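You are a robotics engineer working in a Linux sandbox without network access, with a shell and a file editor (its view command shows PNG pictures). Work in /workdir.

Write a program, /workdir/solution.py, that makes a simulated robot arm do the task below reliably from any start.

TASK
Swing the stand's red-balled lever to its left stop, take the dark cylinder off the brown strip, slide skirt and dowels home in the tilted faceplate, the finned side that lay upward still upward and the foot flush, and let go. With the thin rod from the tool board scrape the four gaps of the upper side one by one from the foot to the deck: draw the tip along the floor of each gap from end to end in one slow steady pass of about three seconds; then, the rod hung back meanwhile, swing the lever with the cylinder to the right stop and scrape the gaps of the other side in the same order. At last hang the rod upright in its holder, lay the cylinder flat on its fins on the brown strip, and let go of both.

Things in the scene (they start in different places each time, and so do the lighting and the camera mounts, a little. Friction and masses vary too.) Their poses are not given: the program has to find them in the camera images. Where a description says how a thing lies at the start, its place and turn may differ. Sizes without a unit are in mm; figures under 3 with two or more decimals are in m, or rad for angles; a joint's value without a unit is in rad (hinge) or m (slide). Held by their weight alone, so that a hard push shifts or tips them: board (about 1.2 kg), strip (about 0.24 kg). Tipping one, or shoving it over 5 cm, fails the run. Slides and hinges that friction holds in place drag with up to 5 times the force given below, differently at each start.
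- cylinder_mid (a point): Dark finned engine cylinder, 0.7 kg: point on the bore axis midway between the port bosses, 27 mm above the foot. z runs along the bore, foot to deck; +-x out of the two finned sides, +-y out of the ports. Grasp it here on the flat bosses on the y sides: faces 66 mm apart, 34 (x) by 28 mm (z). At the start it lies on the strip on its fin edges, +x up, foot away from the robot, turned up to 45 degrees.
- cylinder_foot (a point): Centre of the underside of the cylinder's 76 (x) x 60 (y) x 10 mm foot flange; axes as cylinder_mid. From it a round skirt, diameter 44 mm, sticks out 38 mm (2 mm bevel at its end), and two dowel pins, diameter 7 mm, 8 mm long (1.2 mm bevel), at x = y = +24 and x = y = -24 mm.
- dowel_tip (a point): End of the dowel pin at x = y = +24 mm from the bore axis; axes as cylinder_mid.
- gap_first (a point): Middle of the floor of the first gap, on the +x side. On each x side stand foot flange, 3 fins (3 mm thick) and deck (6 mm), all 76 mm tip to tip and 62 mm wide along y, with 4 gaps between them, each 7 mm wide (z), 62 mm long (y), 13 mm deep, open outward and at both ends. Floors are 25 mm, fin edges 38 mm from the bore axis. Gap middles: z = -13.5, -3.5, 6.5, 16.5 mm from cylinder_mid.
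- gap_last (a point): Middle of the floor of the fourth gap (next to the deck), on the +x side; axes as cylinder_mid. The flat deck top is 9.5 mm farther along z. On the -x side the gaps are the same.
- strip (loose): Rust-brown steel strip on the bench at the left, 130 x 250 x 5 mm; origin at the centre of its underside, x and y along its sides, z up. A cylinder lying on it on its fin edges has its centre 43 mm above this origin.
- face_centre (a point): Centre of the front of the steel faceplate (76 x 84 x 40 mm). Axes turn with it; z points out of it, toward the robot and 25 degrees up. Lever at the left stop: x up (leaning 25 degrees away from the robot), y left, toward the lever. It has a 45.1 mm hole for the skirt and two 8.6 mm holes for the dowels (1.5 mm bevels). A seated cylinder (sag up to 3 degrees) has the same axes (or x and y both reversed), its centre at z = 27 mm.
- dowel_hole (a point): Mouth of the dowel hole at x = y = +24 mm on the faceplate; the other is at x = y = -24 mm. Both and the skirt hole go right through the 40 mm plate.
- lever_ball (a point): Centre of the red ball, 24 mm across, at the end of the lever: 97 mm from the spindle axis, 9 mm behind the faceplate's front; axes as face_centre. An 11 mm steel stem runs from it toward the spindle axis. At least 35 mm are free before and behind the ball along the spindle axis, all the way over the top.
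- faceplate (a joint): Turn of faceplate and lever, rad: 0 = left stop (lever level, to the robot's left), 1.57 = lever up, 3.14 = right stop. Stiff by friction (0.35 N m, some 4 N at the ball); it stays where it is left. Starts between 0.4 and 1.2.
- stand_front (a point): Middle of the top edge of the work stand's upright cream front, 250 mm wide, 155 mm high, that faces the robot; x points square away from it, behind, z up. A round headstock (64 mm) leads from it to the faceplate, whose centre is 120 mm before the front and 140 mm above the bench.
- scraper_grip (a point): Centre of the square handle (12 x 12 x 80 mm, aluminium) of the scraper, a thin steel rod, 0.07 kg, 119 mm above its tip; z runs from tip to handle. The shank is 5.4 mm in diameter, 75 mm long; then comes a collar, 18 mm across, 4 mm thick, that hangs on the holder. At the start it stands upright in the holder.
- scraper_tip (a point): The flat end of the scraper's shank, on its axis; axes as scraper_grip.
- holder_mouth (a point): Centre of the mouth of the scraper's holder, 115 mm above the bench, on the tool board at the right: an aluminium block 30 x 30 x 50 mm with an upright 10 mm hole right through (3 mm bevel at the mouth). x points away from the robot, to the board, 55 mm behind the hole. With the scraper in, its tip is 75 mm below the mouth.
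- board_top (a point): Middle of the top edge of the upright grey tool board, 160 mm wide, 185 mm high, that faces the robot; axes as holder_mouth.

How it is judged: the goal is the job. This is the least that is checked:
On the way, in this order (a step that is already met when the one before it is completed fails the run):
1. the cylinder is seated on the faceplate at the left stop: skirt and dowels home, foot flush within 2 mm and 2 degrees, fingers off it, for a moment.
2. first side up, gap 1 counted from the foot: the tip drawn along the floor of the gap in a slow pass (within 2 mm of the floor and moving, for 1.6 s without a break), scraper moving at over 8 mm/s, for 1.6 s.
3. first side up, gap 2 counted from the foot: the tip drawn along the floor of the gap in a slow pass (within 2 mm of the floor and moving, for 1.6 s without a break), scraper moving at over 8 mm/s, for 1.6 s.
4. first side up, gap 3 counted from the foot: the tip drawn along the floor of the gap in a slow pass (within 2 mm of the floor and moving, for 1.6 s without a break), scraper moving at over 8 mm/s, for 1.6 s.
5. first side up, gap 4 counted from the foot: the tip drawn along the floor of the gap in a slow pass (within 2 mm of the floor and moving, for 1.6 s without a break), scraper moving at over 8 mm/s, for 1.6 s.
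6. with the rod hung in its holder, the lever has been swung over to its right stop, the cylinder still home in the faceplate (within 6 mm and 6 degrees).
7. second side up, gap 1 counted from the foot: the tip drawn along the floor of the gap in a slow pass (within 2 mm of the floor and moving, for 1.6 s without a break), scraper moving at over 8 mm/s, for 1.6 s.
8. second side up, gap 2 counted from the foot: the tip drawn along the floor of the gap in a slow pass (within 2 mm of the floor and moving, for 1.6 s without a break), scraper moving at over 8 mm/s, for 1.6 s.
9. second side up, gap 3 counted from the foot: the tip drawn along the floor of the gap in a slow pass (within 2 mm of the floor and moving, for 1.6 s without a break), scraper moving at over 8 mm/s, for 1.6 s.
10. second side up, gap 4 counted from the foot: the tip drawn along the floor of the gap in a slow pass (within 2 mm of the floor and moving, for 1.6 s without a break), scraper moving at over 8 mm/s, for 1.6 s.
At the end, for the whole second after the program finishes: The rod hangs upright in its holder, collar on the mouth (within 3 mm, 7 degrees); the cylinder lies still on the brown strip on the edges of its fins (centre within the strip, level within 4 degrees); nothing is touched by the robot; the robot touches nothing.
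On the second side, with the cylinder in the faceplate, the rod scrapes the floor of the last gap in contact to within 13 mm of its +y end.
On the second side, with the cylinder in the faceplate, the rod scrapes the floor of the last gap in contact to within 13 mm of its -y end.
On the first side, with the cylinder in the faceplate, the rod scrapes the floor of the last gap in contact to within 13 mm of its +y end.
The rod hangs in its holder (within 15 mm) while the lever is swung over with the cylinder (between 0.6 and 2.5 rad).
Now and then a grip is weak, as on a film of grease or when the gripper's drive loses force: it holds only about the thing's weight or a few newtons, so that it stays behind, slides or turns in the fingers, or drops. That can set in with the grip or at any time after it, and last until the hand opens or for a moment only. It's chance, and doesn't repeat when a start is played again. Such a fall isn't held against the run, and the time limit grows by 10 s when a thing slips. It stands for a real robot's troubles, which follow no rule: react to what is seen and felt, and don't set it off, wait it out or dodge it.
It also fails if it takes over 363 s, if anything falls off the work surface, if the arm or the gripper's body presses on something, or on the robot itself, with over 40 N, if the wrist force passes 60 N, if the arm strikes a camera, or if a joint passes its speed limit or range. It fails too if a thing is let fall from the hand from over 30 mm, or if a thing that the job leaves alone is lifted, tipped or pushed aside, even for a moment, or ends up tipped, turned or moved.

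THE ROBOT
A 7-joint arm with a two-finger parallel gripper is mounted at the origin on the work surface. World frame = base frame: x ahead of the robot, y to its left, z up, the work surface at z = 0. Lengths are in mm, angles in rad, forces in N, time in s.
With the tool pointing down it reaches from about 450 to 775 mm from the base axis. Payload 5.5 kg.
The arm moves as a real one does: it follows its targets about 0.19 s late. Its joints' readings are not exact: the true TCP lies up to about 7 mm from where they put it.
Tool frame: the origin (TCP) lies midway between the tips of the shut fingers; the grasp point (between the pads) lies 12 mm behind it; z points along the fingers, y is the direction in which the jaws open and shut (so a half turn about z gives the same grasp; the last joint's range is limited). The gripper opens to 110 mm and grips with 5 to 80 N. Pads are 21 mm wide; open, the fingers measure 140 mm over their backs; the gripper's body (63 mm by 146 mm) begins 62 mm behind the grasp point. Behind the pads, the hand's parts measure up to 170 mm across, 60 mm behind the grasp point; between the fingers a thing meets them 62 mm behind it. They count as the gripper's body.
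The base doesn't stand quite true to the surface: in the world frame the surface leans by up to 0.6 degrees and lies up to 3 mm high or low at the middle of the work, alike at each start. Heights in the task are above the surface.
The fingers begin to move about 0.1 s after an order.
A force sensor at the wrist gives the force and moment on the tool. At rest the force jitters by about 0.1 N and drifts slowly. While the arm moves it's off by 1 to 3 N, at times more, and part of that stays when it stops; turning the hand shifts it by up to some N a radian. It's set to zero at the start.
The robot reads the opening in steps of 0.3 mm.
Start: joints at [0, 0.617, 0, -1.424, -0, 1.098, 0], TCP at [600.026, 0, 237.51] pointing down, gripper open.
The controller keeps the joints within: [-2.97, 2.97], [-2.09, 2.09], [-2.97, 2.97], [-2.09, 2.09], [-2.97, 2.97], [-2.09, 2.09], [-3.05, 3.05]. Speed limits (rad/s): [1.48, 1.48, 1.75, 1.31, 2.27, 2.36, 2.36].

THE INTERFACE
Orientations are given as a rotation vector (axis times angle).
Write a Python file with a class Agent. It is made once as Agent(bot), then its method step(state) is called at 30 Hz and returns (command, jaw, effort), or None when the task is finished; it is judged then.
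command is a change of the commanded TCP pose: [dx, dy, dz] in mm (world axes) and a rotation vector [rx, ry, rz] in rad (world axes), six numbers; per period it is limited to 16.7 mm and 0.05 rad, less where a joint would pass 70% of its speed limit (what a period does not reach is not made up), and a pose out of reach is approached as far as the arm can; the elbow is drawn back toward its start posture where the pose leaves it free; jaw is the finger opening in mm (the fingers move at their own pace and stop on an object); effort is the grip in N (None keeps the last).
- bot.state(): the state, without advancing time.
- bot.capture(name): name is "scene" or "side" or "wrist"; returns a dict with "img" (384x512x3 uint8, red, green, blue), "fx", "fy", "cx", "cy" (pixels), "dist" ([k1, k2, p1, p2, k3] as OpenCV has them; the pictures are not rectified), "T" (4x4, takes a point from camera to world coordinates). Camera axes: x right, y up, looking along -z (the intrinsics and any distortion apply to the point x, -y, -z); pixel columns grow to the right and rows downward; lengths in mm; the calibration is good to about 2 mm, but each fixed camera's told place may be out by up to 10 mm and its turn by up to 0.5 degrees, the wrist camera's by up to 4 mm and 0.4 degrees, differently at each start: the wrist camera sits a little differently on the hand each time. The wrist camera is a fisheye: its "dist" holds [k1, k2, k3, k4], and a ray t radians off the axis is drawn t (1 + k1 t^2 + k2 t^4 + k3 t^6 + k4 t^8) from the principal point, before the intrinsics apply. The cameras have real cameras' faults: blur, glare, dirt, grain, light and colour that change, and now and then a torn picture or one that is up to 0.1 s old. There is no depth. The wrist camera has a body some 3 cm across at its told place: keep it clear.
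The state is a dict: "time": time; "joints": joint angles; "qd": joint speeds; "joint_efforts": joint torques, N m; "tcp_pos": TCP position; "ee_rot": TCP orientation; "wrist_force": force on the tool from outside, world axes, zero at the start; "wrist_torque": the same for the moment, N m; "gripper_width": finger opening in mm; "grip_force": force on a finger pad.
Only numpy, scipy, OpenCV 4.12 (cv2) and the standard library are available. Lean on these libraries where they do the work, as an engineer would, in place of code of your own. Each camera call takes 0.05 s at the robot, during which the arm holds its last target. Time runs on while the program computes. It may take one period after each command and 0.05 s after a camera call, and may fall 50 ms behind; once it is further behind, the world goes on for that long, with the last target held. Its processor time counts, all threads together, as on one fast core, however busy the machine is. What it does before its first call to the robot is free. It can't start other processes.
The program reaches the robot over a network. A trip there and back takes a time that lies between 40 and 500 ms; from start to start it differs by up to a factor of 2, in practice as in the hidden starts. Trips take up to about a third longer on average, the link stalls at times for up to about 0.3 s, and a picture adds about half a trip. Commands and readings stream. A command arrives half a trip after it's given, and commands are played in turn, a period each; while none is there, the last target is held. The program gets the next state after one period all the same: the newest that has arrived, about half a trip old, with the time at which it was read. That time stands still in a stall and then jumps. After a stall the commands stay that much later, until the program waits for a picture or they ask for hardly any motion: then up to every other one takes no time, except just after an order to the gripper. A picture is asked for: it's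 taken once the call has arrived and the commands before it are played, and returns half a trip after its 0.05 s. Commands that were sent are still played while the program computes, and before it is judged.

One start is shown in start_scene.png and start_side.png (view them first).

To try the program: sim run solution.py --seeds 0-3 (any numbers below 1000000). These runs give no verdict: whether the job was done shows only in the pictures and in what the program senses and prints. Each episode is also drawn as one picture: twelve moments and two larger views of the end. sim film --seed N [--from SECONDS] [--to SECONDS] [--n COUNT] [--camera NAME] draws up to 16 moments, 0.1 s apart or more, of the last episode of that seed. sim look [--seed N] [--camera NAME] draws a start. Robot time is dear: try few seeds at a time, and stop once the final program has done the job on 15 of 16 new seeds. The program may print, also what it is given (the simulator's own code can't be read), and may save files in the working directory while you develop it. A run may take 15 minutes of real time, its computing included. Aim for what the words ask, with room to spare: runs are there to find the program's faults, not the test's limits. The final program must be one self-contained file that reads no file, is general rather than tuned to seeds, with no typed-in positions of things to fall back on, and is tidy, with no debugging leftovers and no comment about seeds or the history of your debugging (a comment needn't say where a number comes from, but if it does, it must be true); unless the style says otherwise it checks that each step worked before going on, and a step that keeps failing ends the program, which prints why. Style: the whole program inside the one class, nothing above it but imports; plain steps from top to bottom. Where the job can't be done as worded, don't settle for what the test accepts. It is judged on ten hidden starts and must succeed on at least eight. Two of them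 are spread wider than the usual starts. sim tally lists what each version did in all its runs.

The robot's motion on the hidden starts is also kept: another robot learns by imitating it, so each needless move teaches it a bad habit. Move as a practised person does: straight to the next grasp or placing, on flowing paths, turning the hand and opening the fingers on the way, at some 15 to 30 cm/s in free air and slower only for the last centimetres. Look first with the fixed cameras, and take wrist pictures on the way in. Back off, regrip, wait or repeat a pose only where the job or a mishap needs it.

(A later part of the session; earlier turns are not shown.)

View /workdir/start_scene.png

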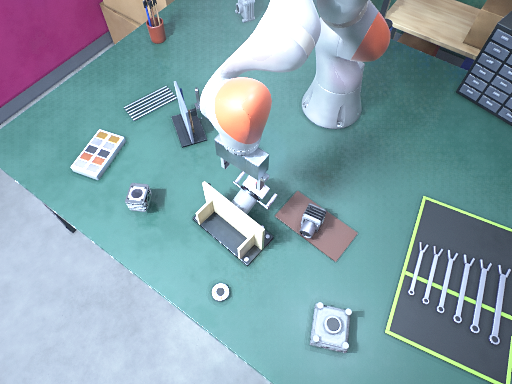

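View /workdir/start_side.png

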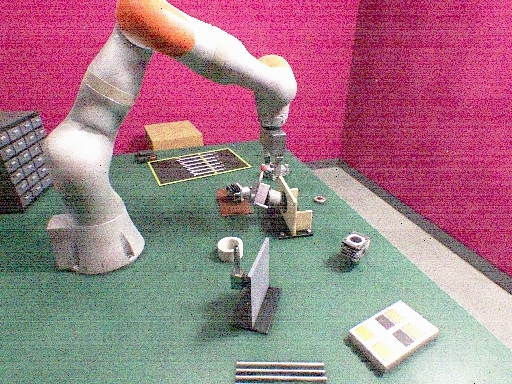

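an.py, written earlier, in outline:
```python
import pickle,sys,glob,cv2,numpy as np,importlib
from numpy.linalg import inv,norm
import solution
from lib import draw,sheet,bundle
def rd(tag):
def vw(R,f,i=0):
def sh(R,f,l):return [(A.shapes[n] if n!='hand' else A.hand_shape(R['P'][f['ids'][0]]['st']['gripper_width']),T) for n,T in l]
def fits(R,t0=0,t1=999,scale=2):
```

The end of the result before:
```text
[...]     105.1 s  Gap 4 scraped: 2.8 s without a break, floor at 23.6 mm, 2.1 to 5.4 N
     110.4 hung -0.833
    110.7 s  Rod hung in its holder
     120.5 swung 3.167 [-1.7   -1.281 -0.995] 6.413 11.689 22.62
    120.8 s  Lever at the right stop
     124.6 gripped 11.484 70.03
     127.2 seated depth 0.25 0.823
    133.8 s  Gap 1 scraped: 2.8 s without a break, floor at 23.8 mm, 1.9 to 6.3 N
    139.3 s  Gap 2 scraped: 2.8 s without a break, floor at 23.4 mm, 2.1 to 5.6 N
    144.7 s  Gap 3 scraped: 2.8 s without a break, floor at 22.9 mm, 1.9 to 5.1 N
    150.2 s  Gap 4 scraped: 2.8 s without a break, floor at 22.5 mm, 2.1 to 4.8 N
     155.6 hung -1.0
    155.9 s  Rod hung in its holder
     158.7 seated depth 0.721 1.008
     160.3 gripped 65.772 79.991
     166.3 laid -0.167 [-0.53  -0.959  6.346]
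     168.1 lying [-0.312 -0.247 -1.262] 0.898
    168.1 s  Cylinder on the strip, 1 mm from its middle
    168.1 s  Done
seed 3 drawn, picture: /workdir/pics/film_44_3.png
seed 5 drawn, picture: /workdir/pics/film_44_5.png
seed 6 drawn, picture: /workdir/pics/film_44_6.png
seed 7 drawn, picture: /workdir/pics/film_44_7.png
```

```bash
cd /workdir && awk '/^seed 7: ran/,0' o1.txt | head -48 | cut -c1-200; cat > a1.py <<'EOF'
from an import *
R=rd(1034342)
ims=fits(R,14,18)+fits(R,43,48)
R6=rd(1043720); ims+=fits(R6,13,18)
R3=rd(1059680); ims+=fits(R3,14,18)
sheet(ims,2,'m.png')
trace(R,17,31.5,8)
EOF
python3 a1.py
```

View /workdir/m.png

```text
seed 7: ran (169.5 s, 1.65 s of it while the program computed)
  peaks (forces smoothed over 0.04 s; joint_speed as a share of its limit): {'wrist_N': 28.6, 'joint_speed': 0.52}
  printed:
    tag 1034342
       0.8 strip [475.74  313.034  -0.001] [-103.454  291.036   44.714] 0.717
       0.8 stand [556.055  24.836  -1.239] 0.767 0.65
       1.2 go 1 0 [87.788 31.731]
       3.6 see stand [ 1.015  2.905 -1.049 -0.003 -0.001 -0.002  0.   ] 0.75 0.65
       3.6 see stand [ 1.134 -0.598  0.917 -0.    -0.002 -0.002  0.032] 0.742 0.637
       8.0 swung -0.02 [0.06  0.597 0.175] 4.751 10.103 22.62
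      8.3 s  Lever at the left stop
       8.3 go 1 0 [33.313 34.534]
      10.7 lying [-1.135  2.325  1.454] 0.861
      10.7 see strip [ 1.648  1.049  2.238  0.002 -0.001  0.018] 0.938
      12.9 board [ 540.281 -227.608   -1.297] 0.784 [   1.699 -255.066   -2.399]
      12.9 gripped 65.772 79.921
      12.9 go 8 0 [100.074  17.25 ]
      12.9   arcs [30.519 30.389 24.001 27.492 24.228 14.947 27.276  0.   ]
      15.9 see load [0.392 0.55 ] [-0.956  0.085  2.613]
      15.9 see stand [-3.497 -0.25  -2.393  0.002 -0.001 -0.    -0.   ] 0.582 -0.0
      31.4 seated [17.054 -0.039 35.3  ] [-0. -0. -0.] [ 0.051 -0.135  4.637] 0.0
     31.4 s  Mishap in mount_cylinder: the foot does not bear on the faceplate
      31.9 see stand [-3.445  2.021  2.545  0.     0.001 -0.001  0.006] 0.436 0.006
      31.9 depth 33.302 [[ 0.136  0.085  0.03   0.108  0.129  0.232  0.181  0.243  0.256  0.328  0.286]
     [-0.05   3.401  8.199 11.491 16.613 19.786 24.044 26.988 31.745 36.769 39.777]]
      33.1 see load [0.494 0.518 0.62  0.341 0.562 0.307 0.437] [ 6.195  0.031 21.372]
      33.1 go 10 0 [ 9.919 84.227]
      33.1   arcs [30.283 30.662 29.85  31.675 18.665 19.66  31.549  1.68  27.246  0.   ]
      36.0 see load [0.896 0.856] [ 0.029 -0.059  0.098]
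      38.5 laid -1.417 [-0.837 -0.755  5.312]
      38.8 go 1 0 [40.312 34.534]
      40.5 lying [-0.253 -0.521  0.028] 0.889
      40.5 see strip [-0.262 -0.062  0.233  0.     0.     0.   ] 0.889
      42.2 gripped 65.772 79.948
      42.2 go 10 0 [85.905 17.25 ]
      42.2   arcs [29.246 31.778 25.945 27.86  21.965 18.492 27.891  4.697  4.058  0.   ]
      45.4 see load [0.594 0.554] [-0.222 -0.112  0.15 ]
      45.4 see stand [-0.319  0.997 -2.895  0.001 -0.002  0.    -0.   ] 0.522 0.005
      56.8 seated [ 5.217 -3.348  2.03 ] [ 0.003  0.001 -0.   ] [ 2.415 -0.359 14.683] 0.0
     57.2 s  Cylinder seated, pushed with 15 N
      57.2 go 2 0 [14.599 28.162]
      57.2   arcs [1.844 0.   ]
      59.8 see board [1.55  2.161 0.27  0.002 0.003 0.017] 0.733
      59.8 hanging [0.681 0.669 0.656 0.58  0.599 0.582 0.629 0.667 0.655]
      61.9 gripped 11.484 70.003
      61.9 go 1 0 [52.627 39.66 ]
      64.5 see load [0.669 0.674] [1.376 0.002 1.135]
      64.5 see stand [ 3.257 -1.721  0.665 -0.001 -0.    -0.001  0.002] 0.65 0.008
17.02 [-297.6    67.88 -271.04] err [ 1.68 -0.01  0.01] F [-2.58 -0.13  7.04] M [ 0.   -0.92 -0.  ] w65.8 g80
17.29 [-297.79   67.79 -271.27] err [1.27 0.05 0.43] F [ 7.99 -0.2   2.66] M [-0.01  1.   -0.03] w65.8 g80
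17.56 [-297.59   67.73 -271.62] err [0.69 0.08 0.78] F [10.39  0.45  3.64] M [-0.12  1.45 -0.05] w65.8 g80
17.82 [-297.41   67.69 -271.96] err [0.46 0.07 0.82] F [7.24 0.89 5.58] M [-0.21  0.95 -0.06] w65.8 g80
18.09 [-297.38   67.67 -272.3 ] err [0.39 0.05 0.75] F [3.81 1.14 6.38] M [-0.21  0.29 -0.05] w65.8 g80
18.36 [-297.44   67.66 -272.49] err [0.41 0.02 0.58] F [2.22 0.5  6.91] M [-0.14 -0.01 -0.04] w65.8 g80
18.62 [-297.54   67.61 -272.68] err [0.44 0.07 0.49] F [1.63 0.52 6.93] M [-0.13 -0.07 -0.05] w65.8 g80
18.89 [-297.63   67.58 -272.83] err [0.47 0.05 0.48] F [2.14 0.71 6.69] M [-0.14 -0.03 -0.04] w65.8 g80
19.16 [-297.72   67.58 -273.07] err [0.49 0.02 0.55] F [2.31 0.66 6.6 ] M [-0.19  0.04 -0.04] w65.8 g80
19.43 [-297.81   67.58 -273.4 ] err [0.5  0.03 0.69] F [2.53 0.67 6.9 ] M [-0.18  0.08 -0.04] w65.8 g80
19.69 [-297.88   67.58 -273.62] err [0.48 0.01 0.6 ] F [2.4  0.82 6.85] M [-0.19  0.04 -0.03] w65.8 g80
19.96 [-297.97   67.62 -273.84] err [ 0.47 -0.03  0.56] F [2.41 0.7  6.98] M [-0.17  0.01 -0.03] w65.8 g80
20.23 [-298.05   67.71 -274.02] err [ 0.47 -0.09  0.51] F [2.27 0.77 6.68] M [-0.13  0.02 -0.02] w65.8 g80
20.49 [-298.14   67.79 -274.31] err [ 0.49 -0.13  0.63] F [2.39 0.12 6.55] M [-0.03  0.05  0.01] w65.8 g80
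20.76 [-298.22   67.81 -274.58] err [ 0.48 -0.1   0.63] F [ 2.49 -0.49  6.52] M [0.06 0.05 0.02] w65.8 g80
21.02 [-298.31   67.8  -274.9 ] err [ 0.52 -0.03  0.71] F [ 2.56 -0.22  6.99] M [0.03 0.09 0.02] w65.8 g80
21.29 [-298.39   67.79 -275.21] err [ 0.52 -0.01  0.71] F [ 2.92 -0.    7.04] M [-0.01  0.14 -0.  ] w65.8 g80
21.56 [-298.45   67.74 -275.48] err [0.52 0.02 0.66] F [ 2.85 -0.    7.15] M [-0.01  0.17 -0.  ] w65.8 g80
21.82 [-298.52   67.72 -275.78] err [0.52 0.01 0.69] F [ 2.9  -0.01  6.84] M [-0.04  0.19 -0.01] w65.8 g80
22.09 [-298.59   67.73 -276.11] err [ 0.52 -0.02  0.74] F [2.93 0.1  6.96] M [-0.03  0.19  0.01] w65.8 g80
22.36 [-298.65   67.76 -276.45] err [ 0.52 -0.07  0.74] F [ 2.79 -0.03  7.14] M [-0.01  0.18 -0.  ] w65.8 g80
22.62 [-298.73   67.74 -276.79] err [ 0.52 -0.02  0.75] F [ 2.93 -0.04  6.98] M [ 0.    0.17 -0.01] w65.8 g80
22.89 [-298.8    67.76 -277.12] err [ 0.52 -0.05  0.75] F [2.77 0.36 6.98] M [-0.01  0.16  0.  ] w65.8 g80
23.16 [-298.88   67.82 -277.45] err [ 0.51 -0.1   0.74] F [2.75 0.01 7.14] M [0.01 0.14 0.01] w65.8 g80
23.43 [-298.96   67.83 -277.79] err [ 0.51 -0.07  0.74] F [ 2.78 -0.17  7.08] M [0.03 0.12 0.01] w65.8 g80
23.69 [-299.05   67.82 -278.13] err [ 0.51 -0.03  0.74] F [ 2.51 -0.15  7.15] M [0.02 0.12 0.01] w65.8 g80
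23.96 [-299.13   67.79 -278.47] err [0.52 0.   0.74] F [ 2.51 -0.08  7.34] M [ 0.02  0.11 -0.  ] w65.8 g80
24.23 [-299.22   67.75 -278.8 ] err [0.52 0.03 0.74] F [ 2.48 -0.06  6.99] M [0.   0.12 0.01] w65.8 g80
24.49 [-299.3    67.71 -279.12] err [0.51 0.03 0.72] F [2.65 0.05 7.26] M [-0.01  0.13 -0.01] w65.8 g80
24.76 [-299.38   67.71 -279.46] err [ 0.51 -0.    0.73] F [2.7  0.18 7.  ] M [-0.04  0.13  0.  ] w65.8 g80
25.02 [-299.47   67.71 -279.8 ] err [ 0.52 -0.02  0.74] F [ 2.56 -0.03  6.89] M [-0.02  0.12  0.  ] w65.8 g80
25.29 [-299.55   67.72 -280.14] err [ 0.51 -0.03  0.75] F [2.69 0.09 6.82] M [-0.03  0.12  0.  ] w65.8 g80
25.56 [-299.63   67.73 -280.48] err [ 0.51 -0.05  0.74] F [ 2.57 -0.03  6.66] M [-0.01  0.13  0.  ] w65.8 g80
25.82 [-299.72   67.71 -280.82] err [ 0.51 -0.01  0.75] F [ 2.63 -0.13  6.92] M [0.   0.13 0.  ] w65.8 g80
26.09 [-299.8    67.7  -281.16] err [ 0.5  -0.01  0.74] F [2.57 0.01 6.72] M [-0.02  0.11 -0.01] w65.8 g80
26.36 [-299.88   67.67 -281.49] err [0.5  0.02 0.73] F [2.56 0.07 6.74] M [-0.02  0.12  0.  ] w65.8 g80
26.62 [-299.96   67.68 -281.83] err [ 0.5  -0.02  0.74] F [2.57 0.17 6.65] M [-0.04  0.1  -0.01] w65.8 g80
26.89 [-300.05   67.71 -282.17] err [ 0.5  -0.06  0.74] F [2.44 0.07 6.7 ] M [-0.02  0.1   0.01] w65.8 g80
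27.16 [-300.14   67.72 -282.51] err [ 0.51 -0.05  0.74] F [ 2.43 -0.03  7.04] M [-0.01  0.11  0.  ] w65.8 g80
27.43 [-300.23   67.71 -282.85] err [ 0.51 -0.02  0.74] F [ 2.48 -0.14  6.93] M [0.   0.11 0.01] w65.8 g80
27.69 [-300.32   67.7  -283.19] err [ 0.52 -0.01  0.74] F [ 2.38 -0.19  6.72] M [-0.01  0.11 -0.  ] w65.8 g80
27.96 [-300.41   67.67 -283.53] err [0.51 0.01 0.74] F [ 2.5  -0.29  6.94] M [-0.01  0.12  0.  ] w65.8 g80
28.23 [-300.49   67.65 -283.87] err [0.51 0.   0.74] F [2.64 0.1  6.85] M [-0.03  0.13 -0.01] w65.8 g80
28.49 [-300.57   67.66 -284.2 ] err [ 0.5  -0.02  0.74] F [2.75 0.08 6.58] M [-0.02  0.12  0.01] w65.8 g80
28.76 [-300.65   67.69 -284.54] err [ 0.5  -0.06  0.74] F [ 2.57 -0.1   6.58] M [-0.02  0.12  0.01] w65.8 g80
29.02 [-300.73   67.68 -284.88] err [ 0.5  -0.03  0.74] F [ 2.41 -0.05  6.82] M [-0.01  0.11  0.  ] w65.8 g80
29.29 [-300.82   67.69 -285.22] err [ 0.5  -0.02  0.74] F [ 2.44 -0.12  6.82] M [-0.02  0.1   0.01] w65.8 g80
29.56 [-300.91   67.72 -285.56] err [ 0.5  -0.07  0.73] F [2.32 0.01 6.59] M [-0.02  0.1   0.  ] w65.8 g80
29.82 [-301.     67.72 -285.9 ] err [ 0.5  -0.05  0.73] F [ 2.46 -0.01  6.65] M [0.   0.09 0.  ] w65.8 g80
30.08 [-301.09   67.74 -286.24] err [ 0.5  -0.04  0.75] F [ 2.4  -0.07  6.72] M [-0.   0.1 -0. ] w65.8 g80
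30.36 [-301.18   67.75 -286.58] err [ 0.49 -0.05  0.73] F [ 2.35 -0.12  6.59] M [-0.    0.08  0.01] w65.8 g80
30.62 [-301.27   67.77 -286.92] err [ 0.49 -0.05  0.73] F [2.3  0.2  6.69] M [-0.    0.07  0.01] w65.8 g80
30.89 [-301.37   67.82 -287.26] err [ 0.48 -0.08  0.73] F [2.13 0.06 6.76] M [0.   0.04 0.01] w65.8 g80
31.16 [-301.47   67.83 -287.6 ] err [ 0.48 -0.07  0.72] F [ 1.91 -0.    6.59] M [ 0.02 -0.03  0.01] w65.8 g80
31.43 [-301.06   67.84 -287.89] err [-0.06 -0.05  0.67] F [ 1.82 -0.23  6.56] M [ 0.03 -0.06  0.01] w65.8 g80
```

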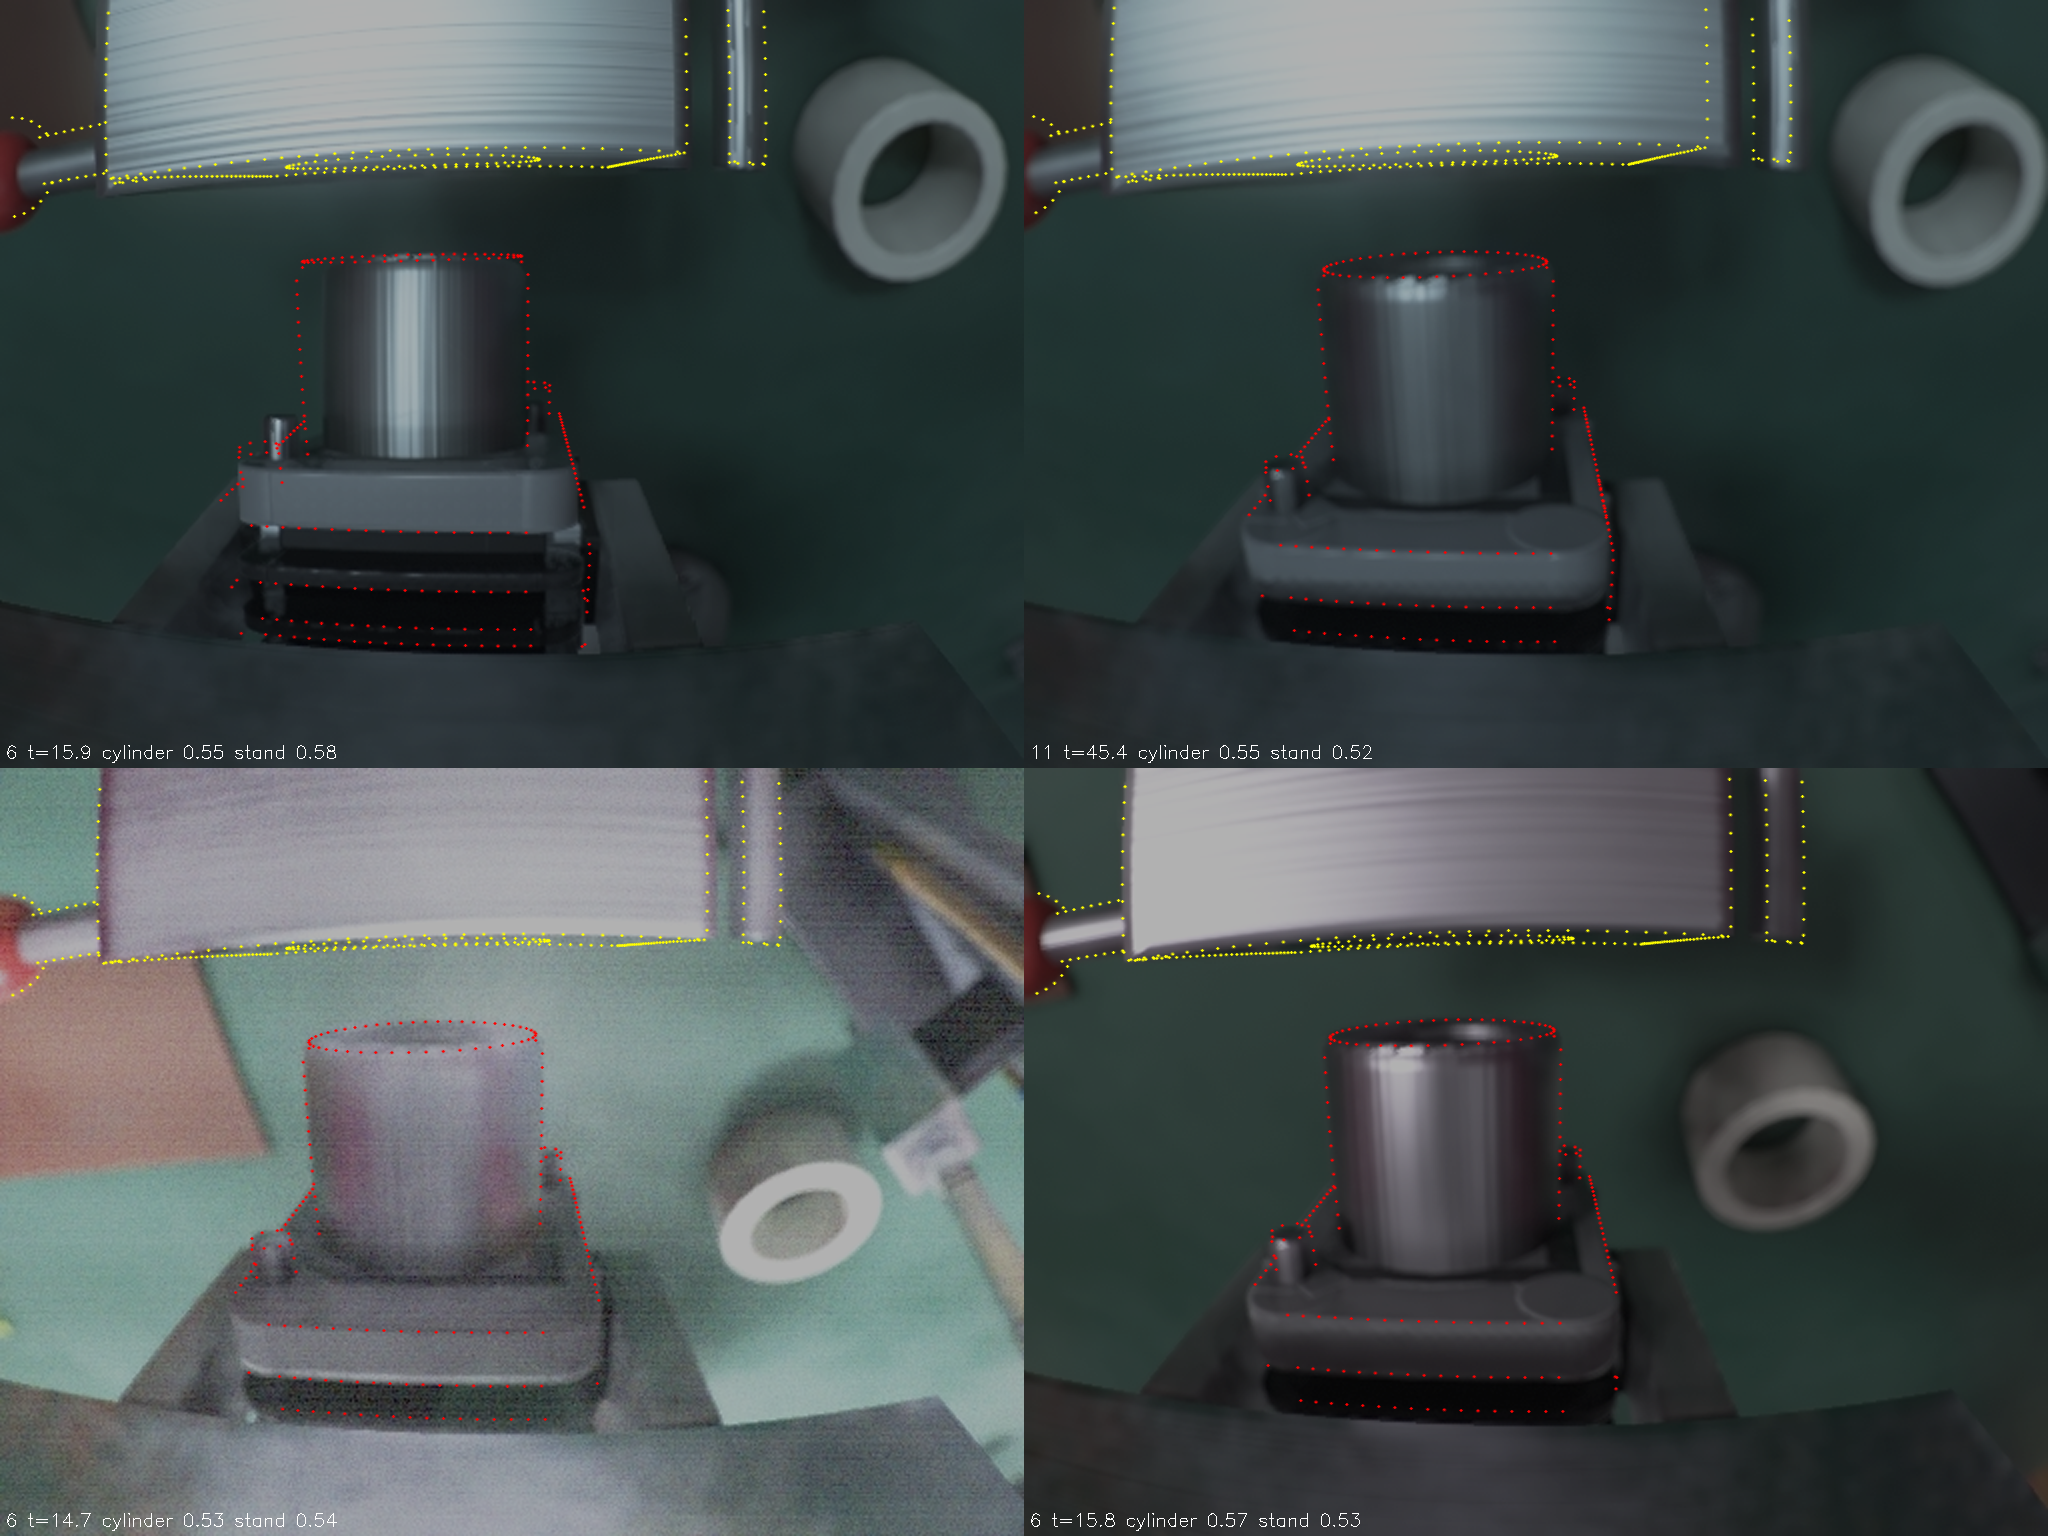

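```bash
cd /workdir && cat > a2.py <<'EOF'
from an import *
import os
D=[]
for fn in sorted(glob.glob('d/run_*.pkl')+glob.glob('d/old_*.pkl'),key=os.path.getmtime):
    try:R=rd(fn)
    except Exception as e: print(fn,e);continue
    M=R['M']
    for i,(k,w) in enumerate(M):
        if w[0]=='seated' and i>1 and M[i-1][1][0]=='see stand' and M[i-2][1][0]=='see load' and w[1][2]<4:
            f=[f for f in R['F'] if f['things'][0][0]=='stand' and f['t']<=R['L'][M[i-1][0]][0]['time']+.5][-1]
            fl=[g for g in R['F'] if g['things'][0][0]=='cylinder' and g['ids']==f['ids']]
            face=f['things'][0][1]@A.face_on_stand
            pri=f['prior'][0][1]@A.face_on_stand
            true=face@A.pose(w[1],w[2])
            print(fn[2:],'q',M[i-1][1][1][:3],'at',w[1],'prior err',(inv(pri)@true)[:3,3],'load',M[i-2][1][1:],round(f['score'],2))
            D.append(dict(fn=fn,P=R['P'][f['ids'][0]],f=f,fl=fl,true=true))
pickle.dump(D,open('d/offers.pkl','wb'))
ims=[cv2.resize(d['P']['img'][:130,:420,::-1],None,fx=2.4,fy=2.4,interpolation=cv2.INTER_CUBIC) for d in D[-10:]]
sheet(ims,2,'m.png')
EOF
python3 a2.py
```

View /workdir/m.png

```text
Traceback (most recent call last):
  File "/workdir/a2.py", line 9, in <module>
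    if w[0]=='seated' and i>1 and M[i-1][1][0]=='see stand' and M[i-2][1][0]=='see load' and w[1][2]<4:
                                                                                             ~~~~^^^
TypeError: 'float' object is not subscriptable
```

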